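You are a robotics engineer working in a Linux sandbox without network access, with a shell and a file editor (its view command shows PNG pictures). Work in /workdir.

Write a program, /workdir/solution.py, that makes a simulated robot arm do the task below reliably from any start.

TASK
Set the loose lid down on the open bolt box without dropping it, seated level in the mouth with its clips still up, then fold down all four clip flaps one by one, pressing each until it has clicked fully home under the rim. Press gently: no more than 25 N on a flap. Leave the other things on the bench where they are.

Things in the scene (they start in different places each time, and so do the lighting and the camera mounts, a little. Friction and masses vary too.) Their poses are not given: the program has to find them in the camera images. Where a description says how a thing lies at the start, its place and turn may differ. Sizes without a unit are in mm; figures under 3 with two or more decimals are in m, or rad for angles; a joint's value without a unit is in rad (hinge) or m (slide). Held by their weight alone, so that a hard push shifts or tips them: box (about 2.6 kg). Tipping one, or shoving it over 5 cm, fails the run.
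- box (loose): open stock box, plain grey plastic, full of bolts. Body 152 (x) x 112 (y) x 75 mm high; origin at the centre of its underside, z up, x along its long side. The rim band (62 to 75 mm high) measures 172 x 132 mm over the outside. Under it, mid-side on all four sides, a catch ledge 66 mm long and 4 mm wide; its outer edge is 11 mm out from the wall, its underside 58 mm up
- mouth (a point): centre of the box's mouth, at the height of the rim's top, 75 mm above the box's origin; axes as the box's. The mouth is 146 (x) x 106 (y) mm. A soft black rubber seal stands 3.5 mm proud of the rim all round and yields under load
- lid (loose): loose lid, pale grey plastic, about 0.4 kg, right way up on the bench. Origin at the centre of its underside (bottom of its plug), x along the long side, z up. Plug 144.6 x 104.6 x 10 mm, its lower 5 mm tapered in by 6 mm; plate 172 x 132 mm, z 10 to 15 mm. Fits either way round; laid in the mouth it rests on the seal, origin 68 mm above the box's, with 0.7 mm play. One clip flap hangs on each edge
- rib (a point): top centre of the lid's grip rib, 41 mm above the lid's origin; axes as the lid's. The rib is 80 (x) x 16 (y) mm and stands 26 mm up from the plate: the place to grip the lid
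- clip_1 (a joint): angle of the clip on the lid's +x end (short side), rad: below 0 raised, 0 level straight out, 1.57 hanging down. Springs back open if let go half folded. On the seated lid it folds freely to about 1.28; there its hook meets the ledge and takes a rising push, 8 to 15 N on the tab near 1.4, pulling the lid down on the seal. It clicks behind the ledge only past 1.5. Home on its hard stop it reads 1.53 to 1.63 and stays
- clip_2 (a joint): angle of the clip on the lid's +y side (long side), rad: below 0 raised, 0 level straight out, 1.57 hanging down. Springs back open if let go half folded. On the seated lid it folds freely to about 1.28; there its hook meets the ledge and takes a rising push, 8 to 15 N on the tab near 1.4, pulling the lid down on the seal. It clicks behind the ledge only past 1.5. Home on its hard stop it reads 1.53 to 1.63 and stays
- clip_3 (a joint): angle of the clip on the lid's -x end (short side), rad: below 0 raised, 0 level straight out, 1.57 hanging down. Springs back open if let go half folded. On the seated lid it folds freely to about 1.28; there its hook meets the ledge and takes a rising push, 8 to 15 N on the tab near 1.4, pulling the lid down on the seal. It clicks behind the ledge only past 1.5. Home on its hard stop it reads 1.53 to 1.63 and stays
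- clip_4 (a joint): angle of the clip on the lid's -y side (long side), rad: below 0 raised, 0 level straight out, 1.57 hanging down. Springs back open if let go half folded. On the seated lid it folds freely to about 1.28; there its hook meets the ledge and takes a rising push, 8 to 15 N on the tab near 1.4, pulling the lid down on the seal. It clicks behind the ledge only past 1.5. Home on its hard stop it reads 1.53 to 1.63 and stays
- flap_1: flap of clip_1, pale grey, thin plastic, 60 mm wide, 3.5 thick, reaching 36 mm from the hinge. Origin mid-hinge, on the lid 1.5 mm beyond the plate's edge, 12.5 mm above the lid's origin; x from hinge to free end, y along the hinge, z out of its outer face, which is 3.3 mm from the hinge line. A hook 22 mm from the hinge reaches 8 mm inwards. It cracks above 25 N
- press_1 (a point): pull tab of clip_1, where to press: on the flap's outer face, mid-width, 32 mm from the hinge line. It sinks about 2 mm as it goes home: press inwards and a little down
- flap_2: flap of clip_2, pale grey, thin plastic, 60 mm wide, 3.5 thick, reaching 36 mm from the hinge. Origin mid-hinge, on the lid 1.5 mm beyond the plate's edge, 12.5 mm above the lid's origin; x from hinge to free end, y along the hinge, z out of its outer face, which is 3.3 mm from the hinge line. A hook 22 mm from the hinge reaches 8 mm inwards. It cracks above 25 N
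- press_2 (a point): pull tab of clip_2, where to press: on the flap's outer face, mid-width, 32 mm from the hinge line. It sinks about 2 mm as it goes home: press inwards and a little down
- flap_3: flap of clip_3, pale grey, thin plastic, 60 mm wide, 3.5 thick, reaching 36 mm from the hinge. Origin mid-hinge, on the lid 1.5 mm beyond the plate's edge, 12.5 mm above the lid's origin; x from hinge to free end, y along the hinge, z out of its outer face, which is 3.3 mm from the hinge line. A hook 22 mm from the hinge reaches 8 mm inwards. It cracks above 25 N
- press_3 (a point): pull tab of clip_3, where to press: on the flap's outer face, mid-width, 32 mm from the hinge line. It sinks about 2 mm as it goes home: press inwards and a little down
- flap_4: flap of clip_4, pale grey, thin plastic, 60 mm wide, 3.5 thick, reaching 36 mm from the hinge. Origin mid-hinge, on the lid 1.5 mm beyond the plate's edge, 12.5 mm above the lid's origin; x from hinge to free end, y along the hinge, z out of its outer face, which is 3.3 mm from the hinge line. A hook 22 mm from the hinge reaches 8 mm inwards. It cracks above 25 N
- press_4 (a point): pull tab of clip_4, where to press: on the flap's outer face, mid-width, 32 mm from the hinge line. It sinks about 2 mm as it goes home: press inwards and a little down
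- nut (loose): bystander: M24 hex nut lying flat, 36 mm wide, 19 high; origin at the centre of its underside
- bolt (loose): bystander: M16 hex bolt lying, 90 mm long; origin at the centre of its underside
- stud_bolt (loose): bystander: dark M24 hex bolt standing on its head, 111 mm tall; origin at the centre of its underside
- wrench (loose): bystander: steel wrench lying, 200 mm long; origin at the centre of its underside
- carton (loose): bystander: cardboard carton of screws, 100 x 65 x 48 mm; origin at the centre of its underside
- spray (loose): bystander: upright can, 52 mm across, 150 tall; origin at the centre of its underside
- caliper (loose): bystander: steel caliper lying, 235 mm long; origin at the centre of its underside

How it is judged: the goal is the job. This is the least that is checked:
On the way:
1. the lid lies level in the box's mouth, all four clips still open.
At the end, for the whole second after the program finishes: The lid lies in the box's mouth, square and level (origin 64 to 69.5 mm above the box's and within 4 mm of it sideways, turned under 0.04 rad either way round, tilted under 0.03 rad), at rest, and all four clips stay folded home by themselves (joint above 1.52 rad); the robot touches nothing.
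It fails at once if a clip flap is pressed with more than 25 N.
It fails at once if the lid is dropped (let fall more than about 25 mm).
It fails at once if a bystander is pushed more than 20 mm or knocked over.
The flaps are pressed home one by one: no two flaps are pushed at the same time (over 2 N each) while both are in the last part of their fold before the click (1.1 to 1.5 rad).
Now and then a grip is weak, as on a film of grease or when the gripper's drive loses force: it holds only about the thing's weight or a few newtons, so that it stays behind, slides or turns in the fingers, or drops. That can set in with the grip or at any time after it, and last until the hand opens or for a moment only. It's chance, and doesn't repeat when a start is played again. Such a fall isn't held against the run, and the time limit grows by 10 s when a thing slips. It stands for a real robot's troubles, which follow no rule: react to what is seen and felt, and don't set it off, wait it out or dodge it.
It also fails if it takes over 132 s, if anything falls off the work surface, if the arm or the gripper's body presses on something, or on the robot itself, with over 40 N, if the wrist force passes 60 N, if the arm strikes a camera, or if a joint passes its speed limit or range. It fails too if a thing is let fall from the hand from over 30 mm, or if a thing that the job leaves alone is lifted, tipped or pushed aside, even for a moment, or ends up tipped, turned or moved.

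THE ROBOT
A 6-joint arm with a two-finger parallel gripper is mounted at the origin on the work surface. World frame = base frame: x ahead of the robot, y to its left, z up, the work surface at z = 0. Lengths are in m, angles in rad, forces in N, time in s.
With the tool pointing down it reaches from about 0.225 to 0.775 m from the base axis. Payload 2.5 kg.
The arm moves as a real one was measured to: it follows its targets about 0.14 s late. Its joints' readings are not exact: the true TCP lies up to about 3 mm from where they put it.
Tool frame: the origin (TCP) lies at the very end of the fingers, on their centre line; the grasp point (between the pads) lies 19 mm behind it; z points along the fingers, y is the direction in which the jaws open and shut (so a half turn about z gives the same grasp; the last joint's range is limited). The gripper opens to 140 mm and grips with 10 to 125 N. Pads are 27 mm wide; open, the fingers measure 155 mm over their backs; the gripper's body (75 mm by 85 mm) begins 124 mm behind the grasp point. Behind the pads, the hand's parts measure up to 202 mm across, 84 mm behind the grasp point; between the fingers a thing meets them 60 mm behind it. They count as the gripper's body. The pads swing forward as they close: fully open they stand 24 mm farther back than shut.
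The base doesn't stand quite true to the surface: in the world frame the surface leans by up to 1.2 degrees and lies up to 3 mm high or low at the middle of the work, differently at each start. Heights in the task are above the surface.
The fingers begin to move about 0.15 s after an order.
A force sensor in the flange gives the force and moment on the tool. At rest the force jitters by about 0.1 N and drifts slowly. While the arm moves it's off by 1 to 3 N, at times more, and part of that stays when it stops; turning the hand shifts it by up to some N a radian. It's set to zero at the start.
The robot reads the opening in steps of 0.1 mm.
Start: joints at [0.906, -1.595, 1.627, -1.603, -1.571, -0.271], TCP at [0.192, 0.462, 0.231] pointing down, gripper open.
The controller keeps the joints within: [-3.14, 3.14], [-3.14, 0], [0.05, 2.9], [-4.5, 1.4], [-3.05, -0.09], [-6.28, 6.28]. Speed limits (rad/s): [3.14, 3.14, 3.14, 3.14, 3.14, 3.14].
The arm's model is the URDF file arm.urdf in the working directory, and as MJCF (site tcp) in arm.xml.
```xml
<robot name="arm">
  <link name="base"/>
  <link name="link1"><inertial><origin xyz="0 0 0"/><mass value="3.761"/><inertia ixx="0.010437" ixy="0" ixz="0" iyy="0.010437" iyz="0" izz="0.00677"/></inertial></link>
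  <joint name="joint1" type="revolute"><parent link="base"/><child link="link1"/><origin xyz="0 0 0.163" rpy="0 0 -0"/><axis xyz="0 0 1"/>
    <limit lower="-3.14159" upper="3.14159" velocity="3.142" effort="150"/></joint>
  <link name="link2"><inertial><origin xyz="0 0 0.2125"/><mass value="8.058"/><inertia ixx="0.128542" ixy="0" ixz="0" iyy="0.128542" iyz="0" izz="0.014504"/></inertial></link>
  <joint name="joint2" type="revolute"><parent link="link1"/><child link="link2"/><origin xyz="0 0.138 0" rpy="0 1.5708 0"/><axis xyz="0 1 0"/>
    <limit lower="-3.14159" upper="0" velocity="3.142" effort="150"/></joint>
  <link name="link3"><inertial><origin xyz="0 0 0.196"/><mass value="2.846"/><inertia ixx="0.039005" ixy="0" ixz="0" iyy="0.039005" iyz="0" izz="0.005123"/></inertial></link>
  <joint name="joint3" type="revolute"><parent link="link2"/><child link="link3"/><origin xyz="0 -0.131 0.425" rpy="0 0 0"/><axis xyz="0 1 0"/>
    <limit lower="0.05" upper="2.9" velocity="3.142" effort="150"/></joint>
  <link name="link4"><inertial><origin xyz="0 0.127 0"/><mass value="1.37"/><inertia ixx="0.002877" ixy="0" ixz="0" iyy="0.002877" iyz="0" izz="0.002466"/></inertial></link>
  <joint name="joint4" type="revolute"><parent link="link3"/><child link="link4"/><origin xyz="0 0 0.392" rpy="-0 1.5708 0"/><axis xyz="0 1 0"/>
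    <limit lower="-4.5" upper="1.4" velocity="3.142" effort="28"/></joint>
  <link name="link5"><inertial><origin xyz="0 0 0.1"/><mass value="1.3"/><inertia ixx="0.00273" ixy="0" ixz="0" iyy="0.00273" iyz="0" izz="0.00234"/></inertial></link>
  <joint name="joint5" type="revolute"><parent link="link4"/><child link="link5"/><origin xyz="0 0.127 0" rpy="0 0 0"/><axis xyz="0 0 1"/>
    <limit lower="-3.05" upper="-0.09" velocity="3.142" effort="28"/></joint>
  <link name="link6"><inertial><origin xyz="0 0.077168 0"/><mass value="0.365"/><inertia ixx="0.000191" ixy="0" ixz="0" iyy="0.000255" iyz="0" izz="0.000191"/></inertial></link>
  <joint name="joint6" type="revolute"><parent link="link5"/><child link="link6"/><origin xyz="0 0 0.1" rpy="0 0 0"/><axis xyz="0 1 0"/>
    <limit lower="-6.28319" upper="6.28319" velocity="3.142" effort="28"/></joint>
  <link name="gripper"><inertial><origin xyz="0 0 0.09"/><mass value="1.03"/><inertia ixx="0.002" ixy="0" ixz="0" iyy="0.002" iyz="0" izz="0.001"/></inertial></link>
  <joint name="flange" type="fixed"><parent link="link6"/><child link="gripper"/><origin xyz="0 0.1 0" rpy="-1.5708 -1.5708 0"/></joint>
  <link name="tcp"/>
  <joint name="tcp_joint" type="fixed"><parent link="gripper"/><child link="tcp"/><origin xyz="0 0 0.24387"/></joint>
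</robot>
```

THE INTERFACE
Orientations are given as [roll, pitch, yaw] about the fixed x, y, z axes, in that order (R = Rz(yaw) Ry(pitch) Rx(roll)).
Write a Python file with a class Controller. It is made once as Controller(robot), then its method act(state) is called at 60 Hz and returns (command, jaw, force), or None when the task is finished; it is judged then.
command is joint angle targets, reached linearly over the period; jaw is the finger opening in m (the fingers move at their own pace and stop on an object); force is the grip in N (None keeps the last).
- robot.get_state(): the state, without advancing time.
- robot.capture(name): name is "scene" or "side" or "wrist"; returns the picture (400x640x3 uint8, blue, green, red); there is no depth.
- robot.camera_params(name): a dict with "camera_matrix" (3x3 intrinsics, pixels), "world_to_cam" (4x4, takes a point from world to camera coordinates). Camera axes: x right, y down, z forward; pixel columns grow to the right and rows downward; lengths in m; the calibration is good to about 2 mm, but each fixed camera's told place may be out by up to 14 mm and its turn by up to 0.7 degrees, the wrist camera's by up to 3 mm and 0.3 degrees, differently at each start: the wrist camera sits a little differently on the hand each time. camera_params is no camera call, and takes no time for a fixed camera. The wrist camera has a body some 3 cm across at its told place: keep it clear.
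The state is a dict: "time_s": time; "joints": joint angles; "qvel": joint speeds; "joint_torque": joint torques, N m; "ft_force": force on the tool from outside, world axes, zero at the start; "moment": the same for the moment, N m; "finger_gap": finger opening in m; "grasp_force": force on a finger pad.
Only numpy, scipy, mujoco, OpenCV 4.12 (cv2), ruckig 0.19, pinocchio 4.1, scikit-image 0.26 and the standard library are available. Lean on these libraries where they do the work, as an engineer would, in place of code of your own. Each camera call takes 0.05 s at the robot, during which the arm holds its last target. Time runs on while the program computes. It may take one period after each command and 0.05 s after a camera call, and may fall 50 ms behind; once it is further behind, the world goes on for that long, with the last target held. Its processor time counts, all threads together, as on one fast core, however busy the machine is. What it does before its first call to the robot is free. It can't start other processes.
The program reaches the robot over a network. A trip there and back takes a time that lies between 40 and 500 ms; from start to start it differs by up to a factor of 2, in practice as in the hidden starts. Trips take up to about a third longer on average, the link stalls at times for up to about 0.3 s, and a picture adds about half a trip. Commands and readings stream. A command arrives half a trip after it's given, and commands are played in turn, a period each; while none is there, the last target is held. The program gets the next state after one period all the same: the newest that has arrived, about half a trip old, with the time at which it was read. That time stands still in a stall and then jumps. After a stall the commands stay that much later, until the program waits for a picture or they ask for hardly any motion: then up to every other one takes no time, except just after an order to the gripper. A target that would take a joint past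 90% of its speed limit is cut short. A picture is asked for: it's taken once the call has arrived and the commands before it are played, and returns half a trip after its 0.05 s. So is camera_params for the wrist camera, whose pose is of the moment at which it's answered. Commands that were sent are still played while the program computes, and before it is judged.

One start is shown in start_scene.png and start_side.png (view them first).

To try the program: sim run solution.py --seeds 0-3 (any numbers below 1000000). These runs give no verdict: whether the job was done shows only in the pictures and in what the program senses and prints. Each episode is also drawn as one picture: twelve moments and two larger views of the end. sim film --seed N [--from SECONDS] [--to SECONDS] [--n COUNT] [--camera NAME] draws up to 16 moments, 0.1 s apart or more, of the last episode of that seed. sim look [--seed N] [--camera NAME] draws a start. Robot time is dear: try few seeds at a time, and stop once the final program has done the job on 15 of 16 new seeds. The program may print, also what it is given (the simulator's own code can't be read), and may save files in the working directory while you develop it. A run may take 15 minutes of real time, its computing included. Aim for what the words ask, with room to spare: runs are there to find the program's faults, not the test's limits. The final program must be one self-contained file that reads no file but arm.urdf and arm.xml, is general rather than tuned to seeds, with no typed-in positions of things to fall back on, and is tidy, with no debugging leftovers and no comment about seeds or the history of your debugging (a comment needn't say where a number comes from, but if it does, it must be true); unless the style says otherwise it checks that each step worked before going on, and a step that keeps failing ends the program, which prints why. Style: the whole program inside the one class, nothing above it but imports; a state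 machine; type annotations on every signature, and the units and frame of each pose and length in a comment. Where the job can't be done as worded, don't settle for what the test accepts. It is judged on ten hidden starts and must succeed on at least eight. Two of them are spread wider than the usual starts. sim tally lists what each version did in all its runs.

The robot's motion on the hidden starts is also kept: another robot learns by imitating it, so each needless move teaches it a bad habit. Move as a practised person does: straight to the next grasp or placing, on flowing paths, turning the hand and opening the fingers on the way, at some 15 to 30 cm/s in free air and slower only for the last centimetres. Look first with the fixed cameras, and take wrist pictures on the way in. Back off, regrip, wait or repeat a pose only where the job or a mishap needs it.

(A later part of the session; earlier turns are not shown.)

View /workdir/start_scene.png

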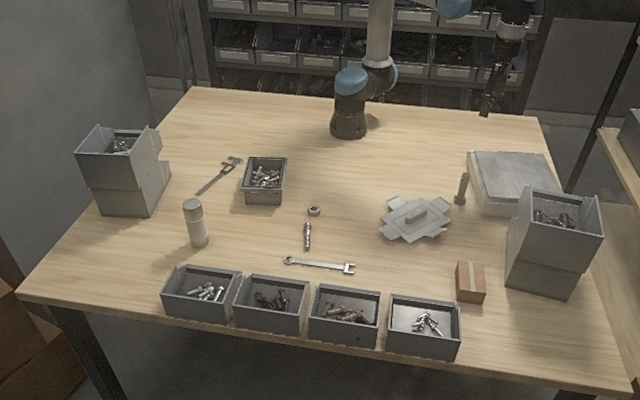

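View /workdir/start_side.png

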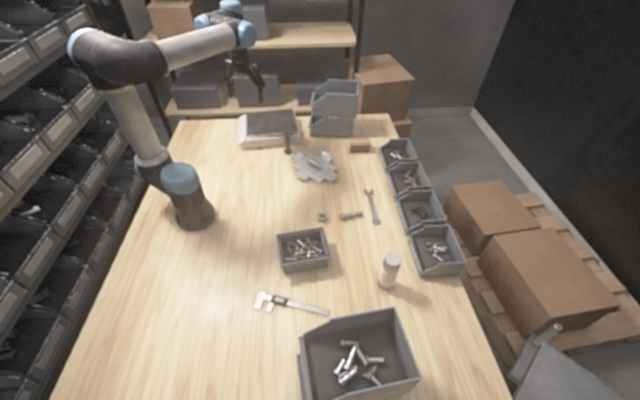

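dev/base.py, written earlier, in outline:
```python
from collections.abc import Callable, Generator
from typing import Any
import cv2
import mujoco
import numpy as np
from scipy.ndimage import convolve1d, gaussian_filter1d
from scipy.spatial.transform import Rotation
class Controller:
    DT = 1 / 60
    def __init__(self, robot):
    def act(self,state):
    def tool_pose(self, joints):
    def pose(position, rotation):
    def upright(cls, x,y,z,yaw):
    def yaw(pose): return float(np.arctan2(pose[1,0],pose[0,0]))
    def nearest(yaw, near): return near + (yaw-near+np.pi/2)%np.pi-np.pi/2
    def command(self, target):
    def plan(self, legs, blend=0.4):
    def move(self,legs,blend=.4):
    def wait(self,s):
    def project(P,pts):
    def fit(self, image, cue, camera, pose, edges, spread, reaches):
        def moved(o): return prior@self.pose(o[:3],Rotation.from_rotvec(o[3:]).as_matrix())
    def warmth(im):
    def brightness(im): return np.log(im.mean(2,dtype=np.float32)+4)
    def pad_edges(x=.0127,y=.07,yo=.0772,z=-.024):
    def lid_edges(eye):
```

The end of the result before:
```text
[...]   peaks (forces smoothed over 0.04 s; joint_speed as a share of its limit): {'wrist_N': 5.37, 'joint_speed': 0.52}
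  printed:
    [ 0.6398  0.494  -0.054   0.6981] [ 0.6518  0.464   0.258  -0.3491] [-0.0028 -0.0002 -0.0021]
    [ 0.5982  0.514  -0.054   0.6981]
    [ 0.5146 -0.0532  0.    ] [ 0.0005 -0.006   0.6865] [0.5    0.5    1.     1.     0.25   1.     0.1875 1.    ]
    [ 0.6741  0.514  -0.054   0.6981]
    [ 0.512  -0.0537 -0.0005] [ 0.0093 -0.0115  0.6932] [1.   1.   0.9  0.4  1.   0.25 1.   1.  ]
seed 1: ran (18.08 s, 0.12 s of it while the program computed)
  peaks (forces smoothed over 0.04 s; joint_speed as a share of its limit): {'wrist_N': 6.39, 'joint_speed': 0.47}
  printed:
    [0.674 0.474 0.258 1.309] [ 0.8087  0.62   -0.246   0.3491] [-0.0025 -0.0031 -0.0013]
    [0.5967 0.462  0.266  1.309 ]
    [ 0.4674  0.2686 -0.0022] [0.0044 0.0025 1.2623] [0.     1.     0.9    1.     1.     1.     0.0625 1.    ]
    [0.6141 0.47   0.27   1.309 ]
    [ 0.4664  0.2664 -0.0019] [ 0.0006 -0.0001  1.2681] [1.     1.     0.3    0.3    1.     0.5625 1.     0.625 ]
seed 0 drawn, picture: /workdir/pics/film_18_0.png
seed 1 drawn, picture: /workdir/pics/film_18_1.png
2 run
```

```bash
cd /workdir; cat > dev/g.py <<'E'
import sys,pickle,glob; sys.path.insert(0,'dev')
from base import *
np.set_printoptions(precision=4,suppress=True,linewidth=170)
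c=Controller(None);rows=[]
for f in sorted(glob.glob('data/x1_*')):
    L=pickle.load(open(f,'rb'))
    rows.append(np.vstack([cv2.convertScaleAbs(L['im'][i][1],alpha=1.4) for i in (1,2,3,4)]))
    for tag,im,P,T,st,tg in L['im']: print(tag,T[:3,3]-tg[:3],st['qvel'].round(3),st['ft_force'],st['finger_gap'],st['grasp_force'])
    if 1:
      for st,tg in L['tr'][::15]: print(round(st['time_s'],2),tg[:4],c.tool_pose(st['joints'])[:3,3],st['ft_force'].round(1),round(st['finger_gap'],4),round(st['grasp_force'],1))
cv2.imwrite('pics/o.png',np.hstack(rows))
E
python dev/g.py | head -75
```

View /workdir/pics/o.png

```text
lid [-0.  0. -0.] [-0.001  0.    -0.001 -0.001 -0.     0.003] [ -9.1062 -18.6676   0.1888] 0.050028 0.0
lid [0. 0. 0.] [-0.     0.    -0.    -0.001  0.    -0.003] [ 3.8721 -1.7159  0.218 ] 0.050028 0.0
grip [ 0.0002 -0.0001  0.0003] [-0.001  0.     0.     0.     0.001 -0.001] [ 4.1234 -1.9116  4.8608] 0.013332000000000002 60.39166331291199
box [-0.0002 -0.     -0.0003] [-0.     0.001  0.001 -0.     0.001  0.002] [  8.5178 -11.9492  -3.9072] 0.013332000000000002 59.55241799354553
box [-0.0002  0.0001 -0.0003] [ 0.001 -0.001 -0.002  0.003 -0.    -0.001] [  8.318  -11.9041  -4.3399] 0.013332000000000002 59.560226798057556
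0.0 [0.1918 0.4617 0.2312 1.1771] [0.1918 0.4617 0.2312] [0. 0. 0.] 0.1401 0.0
2.02 [0.1994 0.4487 0.2289 1.086 ] [0.1918 0.4617 0.2312] [-0.   0.2 -0. ] 0.1401 0.0
2.29 [0.2294 0.3976 0.2198 0.7271] [0.192  0.4616 0.2312] [-0.2  0.8 -0.2] 0.136 0.0
2.55 [0.2607 0.3442 0.2104 0.3521] [0.2029 0.4432 0.2279] [ 0.3  1.1 -0.1] 0.0718 0.0
2.81 [ 0.292   0.2908  0.201  -0.0229] [0.2329 0.3926 0.2191] [ 4.8 -1.7 -0.9] 0.05 0.0
3.05 [ 0.3233  0.2374  0.1915 -0.3979] [0.2631 0.3411 0.2099] [ 6.6 -6.2  1.6] 0.05 0.0
3.31 [ 0.3546  0.184   0.1821 -0.7729] [0.2954 0.286  0.2002] [  9.9 -10.2  -0.4] 0.05 0.0
3.56 [ 0.3859  0.1305  0.1726 -1.1479] [0.3267 0.2326 0.1907] [  9.3 -14.9  -1.2] 0.05 0.0
3.78 [ 0.4172  0.0771  0.1632 -1.5229] [0.3548 0.1847 0.1822] [  7.  -16.3   1.6] 0.05 0.0
4.06 [ 0.4485  0.0237  0.1537 -1.8979] [0.3892 0.126  0.1718] [  4.  -19.6   2. ] 0.05 0.0
4.3 [ 0.4796 -0.0294  0.1443 -2.2709] [0.4194 0.0743 0.1627] [  0.8 -21.1   0.7] 0.05 0.0
4.53 [ 0.4939 -0.0539  0.14   -2.4429] [0.4486 0.0245 0.1539] [ -2.5 -18.7  -1.2] 0.05 0.0
4.81 [ 0.494  -0.054   0.14   -2.4435] [ 0.4817 -0.0323  0.1439] [ -7.3 -21.7  -0.6] 0.05 0.0
5.52 [ 0.494  -0.054   0.14   -2.3855] [ 0.494 -0.054  0.14 ] [ -9.2 -18.7   0.2] 0.05 0.0
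5.8 [ 0.494  -0.054   0.14   -2.0435] [ 0.494 -0.054  0.14 ] [ -9.1 -18.5   0.1] 0.05 0.0
6.05 [ 0.494  -0.054   0.14   -1.6685] [ 0.494 -0.054  0.14 ] [ -8.  -18.9   0.2] 0.05 0.0
6.28 [ 0.494  -0.054   0.14   -1.2935] [ 0.494 -0.054  0.14 ] [ -6.2 -20.3   0. ] 0.05 0.0
6.54 [ 0.494  -0.054   0.14   -0.9185] [ 0.494 -0.054  0.14 ] [ -1.9 -21.7  -0. ] 0.05 0.0
6.8 [ 0.494  -0.054   0.14   -0.5435] [ 0.4939 -0.054   0.1399] [  2.4 -19.6  -0.5] 0.05 0.0
7.03 [ 0.494  -0.054   0.14   -0.1685] [ 0.494 -0.054  0.14 ] [  6.8 -18.    0.2] 0.05 0.0
7.29 [ 0.494  -0.054   0.14    0.2065] [ 0.494 -0.054  0.14 ] [  7.  -13.6  -0.7] 0.05 0.0
7.55 [ 0.494  -0.054   0.14    0.5739] [ 0.494 -0.054  0.14 ] [ 9.2 -8.4 -0.4] 0.05 0.0
7.79 [ 0.494  -0.054   0.14    0.6981] [ 0.494 -0.054  0.14 ] [ 7.4 -4.5  0.3] 0.05 0.0
8.02 [ 0.494  -0.054   0.14    0.6981] [ 0.494 -0.054  0.14 ] [ 5.  -3.2 -0.3] 0.05 0.0
8.82 [ 0.4964 -0.054   0.1281  0.6975] [ 0.494 -0.054  0.14 ] [ 3.8 -1.7  0.1] 0.05 0.0
9.04 [ 0.5058 -0.0538  0.0812  0.6949] [ 0.4941 -0.054   0.1399] [ 3.8 -1.9  0.7] 0.05 0.0
9.31 [ 0.5118 -0.0537  0.0434  0.6932] [ 0.4978 -0.0541  0.1235] [ 4.  -2.9  0.6] 0.05 0.0
9.57 [ 0.512  -0.0537  0.0243  0.6932] [ 0.5069 -0.0539  0.0769] [ 5.1 -2.5  0.3] 0.05 0.0
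9.81 [ 0.512  -0.0537  0.0205  0.6932] [ 0.5115 -0.0537  0.0449] [ 4.5 -2.3  0.4] 0.05 0.0
10.07 [ 0.512  -0.0537  0.0205  0.6932] [ 0.5119 -0.0536  0.0257] [ 4.7 -1.3 -0.5] 0.05 0.0
10.31 [ 0.512  -0.0537  0.0205  0.6932] [ 0.5119 -0.0536  0.0207] [ 4.7 -2.4  0.1] 0.0477 0.0
10.55 [ 0.512  -0.0537  0.0205  0.6932] [ 0.5122 -0.0538  0.0208] [ 4.3 -1.9  4.7] 0.0133 60.4
10.82 [ 0.512  -0.0537  0.0205  0.6932] [ 0.5122 -0.0538  0.0208] [ 4.1 -1.9  4.7] 0.0133 60.4
11.05 [ 0.512  -0.0537  0.0205  0.6932] [ 0.5122 -0.0538  0.0208] [ 4.2 -1.9  4.7] 0.0133 60.4
11.79 [ 0.512  -0.0537  0.0208  0.6932] [ 0.5122 -0.0538  0.0208] [ 4.4 -1.9  4.4] 0.0133 60.4
12.04 [ 0.512  -0.0537  0.0385  0.6932] [ 0.5122 -0.0538  0.0208] [ 4.2 -2.   4.8] 0.0133 60.4
12.3 [ 0.5094 -0.0493  0.0679  0.6663] [ 0.5115 -0.0535  0.0225] [ 4.1 -1.4 -5.2] 0.0133 59.6
12.53 [ 0.4848 -0.0069  0.0923  0.4076] [ 0.5117 -0.0536  0.0414] [ 4.3  0.1 -4.1] 0.0133 59.6
12.79 [0.4556 0.0432 0.1156 0.1016] [ 0.506  -0.0436  0.0706] [ 4.7 -3.3 -4.5] 0.0133 59.6
13.06 [ 0.4266  0.0931  0.1389 -0.2031] [0.4808 0.0001 0.0951] [ 7.3 -4.6 -3.3] 0.0133 59.5
13.3 [ 0.4128  0.1169  0.15   -0.3484] [0.453  0.0482 0.1176] [10.2 -7.8 -5.4] 0.0133 59.5
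13.56 [ 0.4127  0.117   0.15   -0.3491] [0.4242 0.0979 0.1408] [ 7.5 -9.6 -4.2] 0.0133 59.6
14.32 [ 0.4118  0.1145  0.1569 -0.3491] [0.4124 0.1171 0.1497] [  8.3 -11.7  -3.9] 0.0133 59.6
14.57 [ 0.4063  0.0996  0.1964 -0.3491] [0.4124 0.117  0.1498] [  8.4 -11.8  -4.1] 0.0133 59.6
14.81 [ 0.4059  0.0983  0.2    -0.3491] [0.4107 0.1128 0.1611] [  9.  -10.2  -4.9] 0.0133 59.5
lid [-0.  0.  0.] [ 0.001 -0.    -0.001  0.     0.     0.002] [-9.4059 11.631   0.4028] 0.050028 0.0
lid [-0.  0.  0.] [-0.     0.     0.    -0.     0.001 -0.002] [0.1076 1.1321 0.2374] 0.050028 0.0
grip [0.0003 0.     0.0003] [-0.     0.     0.     0.     0.001 -0.   ] [0.9756 0.2903 4.9968] 0.013200000000000002 60.95268130302429
box [-0.0003  0.0001 -0.0005] [-0.     0.     0.     0.    -0.     0.001] [-5.7671 -0.6451 -4.7137] 0.013200000000000002 60.157281160354614
box [-0.0002  0.0001 -0.0004] [ 0.     0.001  0.     0.     0.    -0.   ] [-5.5594 -1.3    -5.038 ] 0.013200000000000002 60.15832185745239
0.0 [0.1918 0.4617 0.2312 1.177 ] [0.1918 0.4617 0.2312] [0. 0. 0.] 0.1401 0.0
2.37 [0.2004 0.4556 0.2284 1.0859] [0.1919 0.4617 0.2312] [ 0.1 -0.1 -0.1] 0.1401 0.0
2.6 [0.234  0.4313 0.2175 0.727 ] [0.1919 0.4617 0.2312] [-0.1 -0.  -0.1] 0.1401 0.0
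2.87 [0.2692 0.4059 0.2062 0.352 ] [0.1985 0.457  0.229 ] [-1.1  1.7 -0. ] 0.0843 0.0
3.11 [ 0.3043  0.3805  0.1948 -0.023 ] [0.2271 0.4365 0.2198] [-1.8 -2.  -0.4] 0.05 0.0
3.37 [ 0.3395  0.3551  0.1835 -0.398 ] [0.2632 0.4105 0.2082] [-6.7 -1.2 -1.2] 0.05 0.0
3.62 [ 0.3747  0.3297  0.1721 -0.773 ] [0.2983 0.3851 0.1968] [-7.2 -0.7 -1.8] 0.05 0.0
3.87 [ 0.4098  0.3043  0.1607 -1.148 ] [0.3335 0.3597 0.1855] [-10.8   1.7  -1.5] 0.05 0.0
4.11 [ 0.445   0.279   0.1494 -1.523 ] [0.3674 0.3352 0.1745] [-10.5   4.2  -0.1] 0.05 0.0
4.37 [ 0.4722  0.2593  0.1406 -1.8136] [0.4038 0.309  0.1627] [-10.1   5.8   3.3] 0.05 0.0
4.62 [ 0.474   0.258   0.14   -1.8326] [0.4383 0.284  0.1516] [-10.3   9.2   0.7] 0.05 0.0
5.46 [ 0.474   0.258   0.14   -1.8263] [0.474 0.258 0.14 ] [-9.4 11.7  0.5] 0.05 0.0
5.72 [ 0.474   0.258   0.14   -1.5826] [0.474 0.258 0.14 ] [-9.4 11.7  0.5] 0.05 0.0
5.97 [ 0.474   0.258   0.14   -1.2076] [0.474 0.258 0.14 ] [-10.6  11.4   0.3] 0.05 0.0
6.22 [ 0.474   0.258   0.14   -0.8326] [0.474 0.258 0.14 ] [-10.8  11.5   0.6] 0.05 0.0
6.47 [ 0.474   0.258   0.14   -0.4576] [0.474 0.258 0.14 ] [-10.5   7.5  -1.1] 0.05 0.0
6.72 [ 0.474   0.258   0.14   -0.0826] [0.474 0.258 0.14 ] [-12.    3.9   0.8] 0.05 0.0
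6.97 [0.474  0.258  0.14   0.2924] [0.474 0.258 0.14 ] [-12.    3.6   1.1] 0.05 0.0
7.22 [0.474  0.258  0.14   0.6674] [0.474  0.2581 0.14  ] [-9.5 -0.2 -1.3] 0.05 0.0
7.46 [0.474  0.258  0.14   1.0424] [0.474 0.258 0.14 ] [-6.4 -0.7  1.4] 0.05 0.0
Exception ignored on flushing sys.stdout:
BrokenPipeError: [Errno 32] Broken pipe
```

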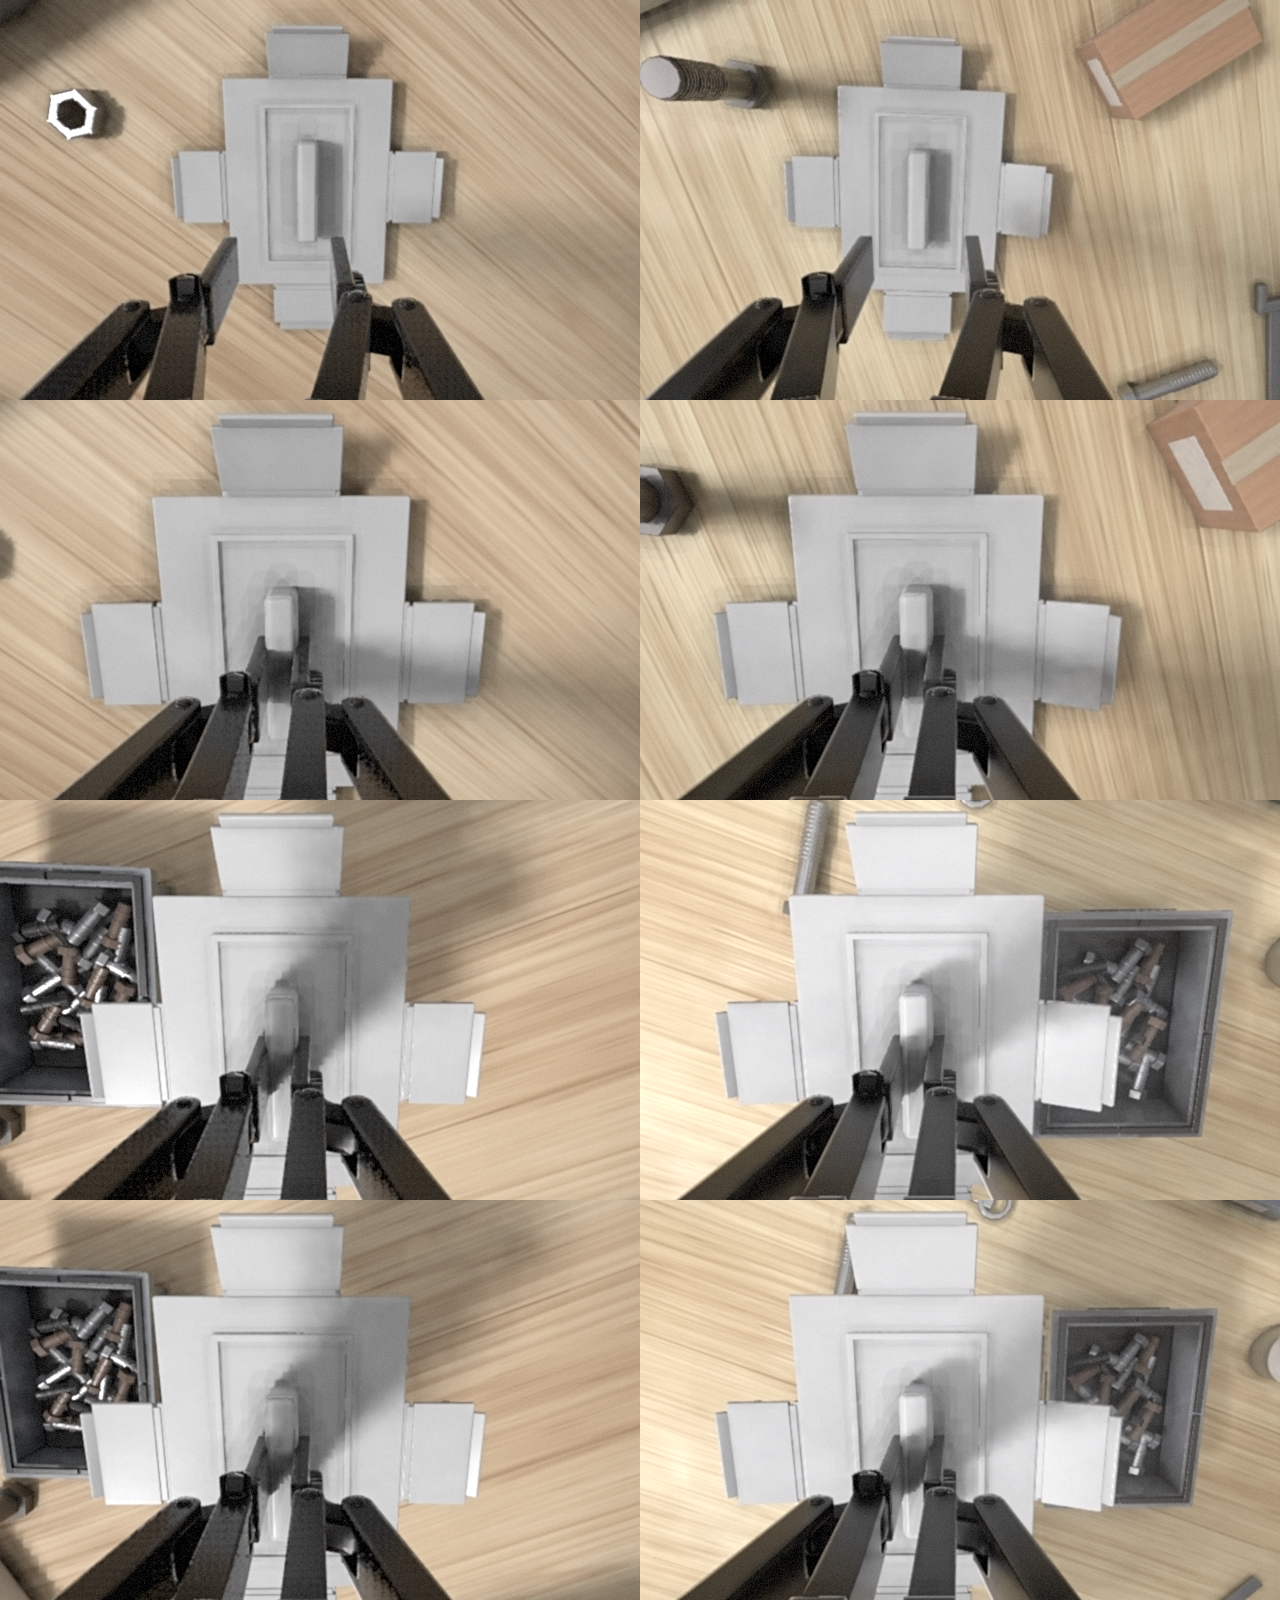

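```bash
cd /workdir; cat > dev/g.py <<'E'
import sys,pickle,glob; sys.path.insert(0,'dev')
from base import *
np.set_printoptions(precision=4,suppress=True,linewidth=170)
c=Controller(None);rows=[];bx=[]
for f,l in zip(sorted(glob.glob('data/x1_*')),[(.512,-.0537,0,.693),(.4664,.2664,0,1.268)]):
    L=pickle.load(open(f,'rb'));r=[]
    for i in (0,1,2):
        tag,im,P,T,st,tg=L['im'][i]
        lid=c.upright(*l)
        lid,sup=c.fit(im,c.warmth(im),P,lid,c.lid_edges((np.linalg.inv(lid)@T@[.081,.016,-.223,1])[:3]),[.02]*3+[.02,.02,.2],(8,4,3))
        fo,g,se,m,ow,px=c.dbg
        print(lid[:3,3],Rotation.from_matrix(lid[:3,:3]).as_euler('xyz'),sup.round(2),np.array([np.median(m[ow==i]) for i in range(8)]).round(2))
        r.append(show(c,im,2)[:,140:1000])
    rows.append(np.hstack(r[1:]))
    im=L['im'][3][1]; bx.append(cv2.resize(cv2.convertScaleAbs(im[50:350,:220] if not bx else im[50:350,390:610],alpha=2),None,fx=4,fy=4,interpolation=cv2.INTER_CUBIC))
cv2.imwrite('pics/o.png',np.vstack(rows));cv2.imwrite('pics/w.png',np.hstack(bx))
E
python dev/g.py
```

View /workdir/pics/o.png

View /workdir/pics/w.png

```text
[ 0.5146 -0.0532  0.    ] [ 0.0004 -0.006   0.6865] [0.5  0.5  1.   1.   0.25 1.   0.19 1.  ] [-0.06 -0.02  0.02 -0.01  0.77 -0.01  0.21 -0.03]
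[ 0.512  -0.0537 -0.0005] [ 0.0092 -0.0114  0.6931] [1.   1.   0.9  0.4  1.   0.19 1.   1.  ] [-0.06 -0.06  0.06 -0.14  0.02  1.26  0.05 -0.04]
[ 0.5115 -0.0537  0.0005] [0.0011 0.0039 0.6921] [1.   1.   0.   0.2  1.   0.25 1.   0.44] [-0.16  0.06  1.43  0.33 -0.05  0.81  0.02  0.04]
[ 0.4674  0.2687 -0.0023] [0.0051 0.0034 1.2624] [0.   1.   1.   1.   1.   1.   0.06 1.  ] [-0.89 -0.11 -0.05  0.02  0.03  0.01  0.02  0.03]
[ 0.4664  0.2664 -0.0019] [ 0.0007 -0.0001  1.268 ] [1.   1.   0.3  0.3  1.   0.56 1.   0.62] [-0.   -0.03  1.63  1.47 -0.01  0.3  -0.01  0.04]
[ 0.466   0.2665 -0.0018] [-0.0027  0.0038  1.267 ] [1.   1.   0.   0.2  1.   0.06 1.   0.44] [-0.05  0.02 -0.31 -0.84 -0.01  0.1   0.01 -0.09]
```

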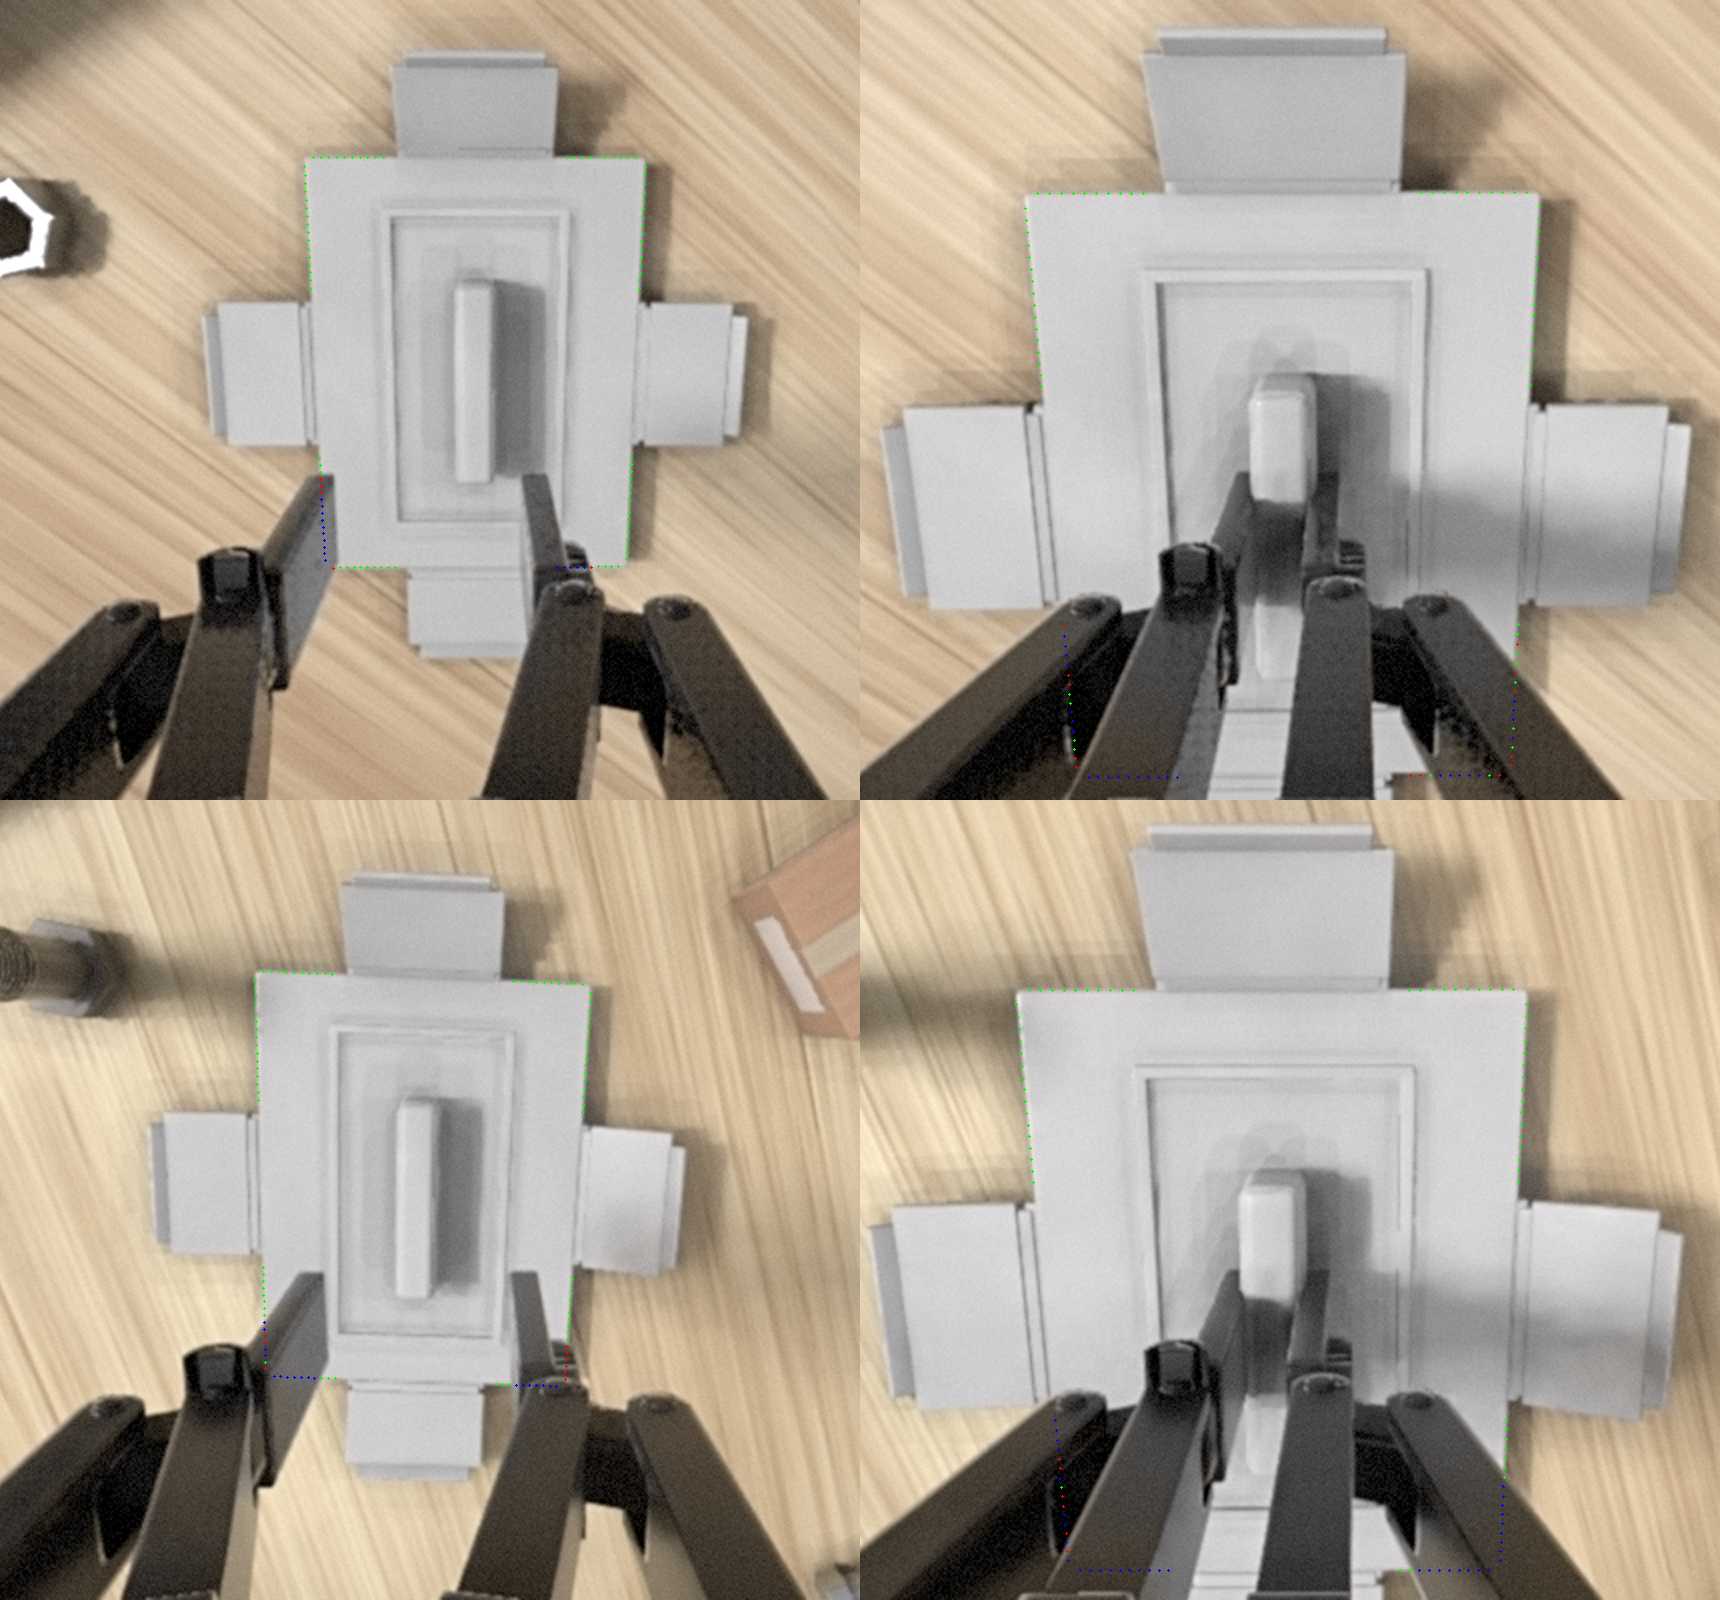

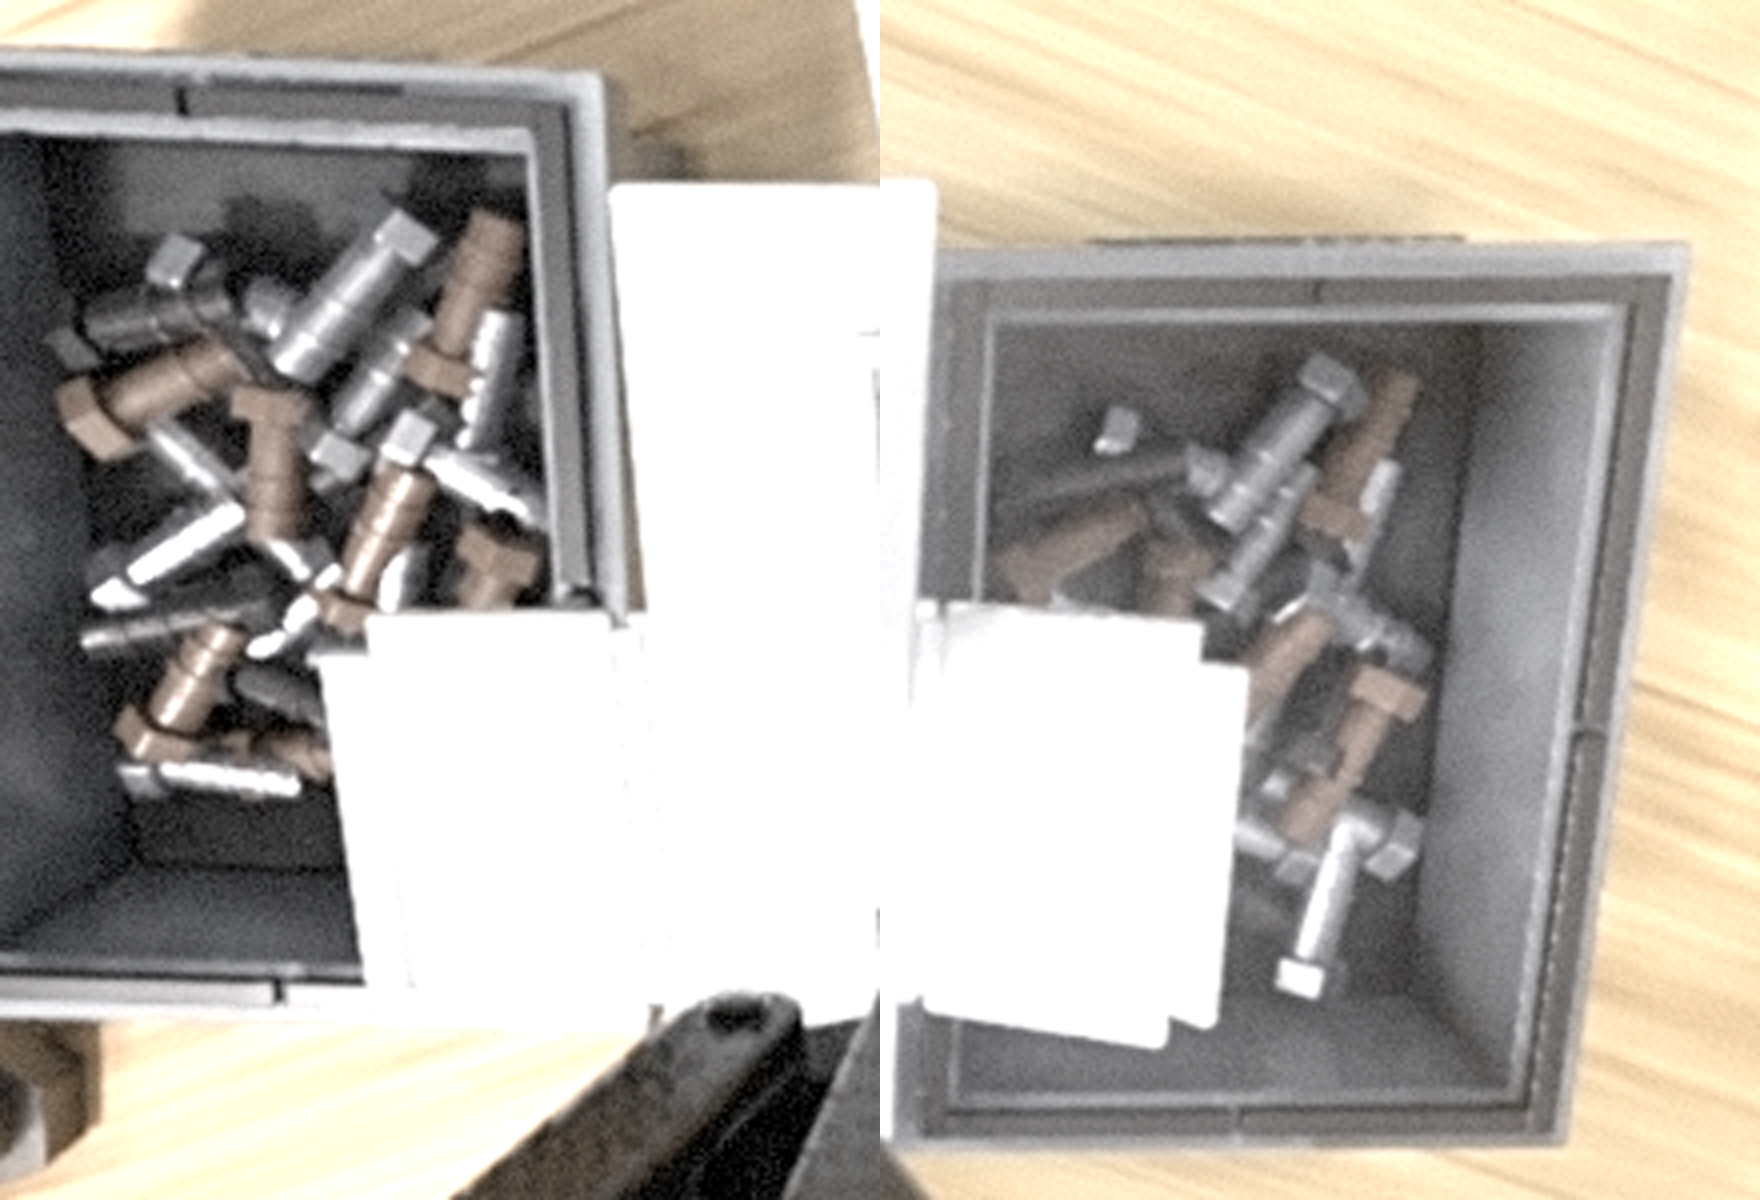

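```bash
cd /workdir; cat > dev/h.py <<'E'
import sys,pickle,glob; sys.path.insert(0,'dev')
from base import *
np.set_printoptions(precision=4,suppress=True,linewidth=170)
c=Controller(None);rows=[];bx=[]
def tri(P1,p1,P2,p2):
    X=cv2.triangulatePoints(P1,P2,np.array(p1,float)[:,None],np.array(p2,float)[:,None])[:,0];return X/X[3]
for f,l in zip(sorted(glob.glob('data/x1_*')),[(.512,-.0537,0,.693),(.4664,.2664,0,1.268)]):
    L=pickle.load(open(f,'rb'));r=[]
    for i in (1,2):
        tag,im,P,T,st,tg=L['im'][i]
        lid=c.upright(*l)
        lid,sup=c.fit(im,c.warmth(im),P,lid,c.lid_edges((np.linalg.inv(lid)@T@[.081,.016,-.223,1])[:3]),[.02]*3+[.02,.02,.2],(8,4,3))
        w=cv2.GaussianBlur(c.warmth(im),(0,0),.7)
        res=[]
        for k in range(4):
            F=lid@c.upright(0,0,.0125,k*np.pi/2)@c.upright([.0875,.0675][k%2],0,0,0);sc=[]
            for th in np.arange(-1.2,.2,.02):
                Q=P@F@c.pose((0,0,0),Rotation.from_euler('y',th).as_matrix());s=0
                for sg in (1,-1):
                    pts=np.array([[x,sg*.03,.0033] for x in np.arange(.008,.029,.001)])
                    a=[cv2.remap(w,c.project(Q,pts+[0,sg*d,0])[None].astype('f'),None,1).mean() for d in (.0007,-.0007)];s+=a[0]-a[1]
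                sc.append((s,th))
            res.append(max(sc)[1])
        print(np.round(res,2))
    for i in (3,4):
        tag,im,P,T,st,tg=L['im'][i]
        h,sup=c.fit(im,c.warmth(im)-.3*c.brightness(im),P,T@c.pose((0,0,.021),np.diag([1,-1,-1])),c.lid_edges(np.zeros(3))[[0,1,4,5,6,7]],[.005]*3+[.02,.02,.05],(8,4,3))
        H=np.linalg.inv(T)@h;print('hand',H[:3,3],Rotation.from_matrix(H[:3,:3]@np.diag([1,-1,-1])).as_rotvec(),sup.round(1))
        b=L['box'];box=c.upright(b[1],b[2],0,c.nearest(b[3],tg[3]))
        s=-np.sign((np.linalg.inv(box)@T[:,3])[1])
        e=np.array([[(.086,s*.064,.075),(.086,-s*.0,.075),(1,0,0)],[(-.086,s*.064,.075),(-.086,-s*.0,.075),(-1,0,0)],[(-.084,s*.066,.075),(.084,s*.066,.075),(0,s,0)]])
        box,sup=c.fit(im,c.warmth(im)+.15*c.brightness(im),P,box,e,[.02,.02,.005,.01,.01,.2],(30,10,4,3))
        print('box',b[1:],box[:3,3],Rotation.from_matrix(box[:3,:3]).as_euler('xyz'),sup)
        r.append(show(c,im,1))
    rows.append(np.hstack(r))
cv2.imwrite('pics/o.png',np.vstack(rows))
E
python dev/h.py
```

View /workdir/pics/o.png

```text
[-0.88 -0.02 -0.42 -0.1 ]
[-0.66  0.04 -1.2   0.06]
hand [-0.0009 -0.0011  0.0187] [-0.0014 -0.0311  0.0096] [1.  0.9 0.9 0.6 0.9 0.3]
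box [ 0.464   0.258  -0.3491] [ 0.4717  0.254  -0.0355] [-0.0054 -0.012  -0.3923] [1.     0.7143 0.0714]
hand [-0.0009 -0.0014  0.0192] [-0.0014 -0.0195  0.0121] [1.  0.9 0.8 0.5 0.9 0.4]
box [ 0.464   0.258  -0.3491] [ 0.4799  0.2754 -0.022 ] [-0.0033 -0.0076 -0.3955] [0.7619 0.6667 0.3214]
[-0.6  -0.08 -0.38 -0.24]
[-0.6  -0.1  -1.2  -0.28]
hand [-0.0002 -0.0004  0.0212] [-0.0003 -0.0047  0.0014] [1.  1.  1.  0.4 1.  0.4]
box [ 0.62   -0.246   0.3491] [ 0.608  -0.2443 -0.0019] [-0.0026  0.0023  0.3619] [0.5714 1.     1.    ]
hand [-0.0004 -0.0006  0.0214] [-0.0011 -0.0048  0.0023] [1.  1.  1.  0.4 1.  0.4]
box [ 0.62   -0.246   0.3491] [ 0.608  -0.2438 -0.002 ] [ 0.0003 -0.0006  0.3646] [0.5714 0.5238 0.9643]
```

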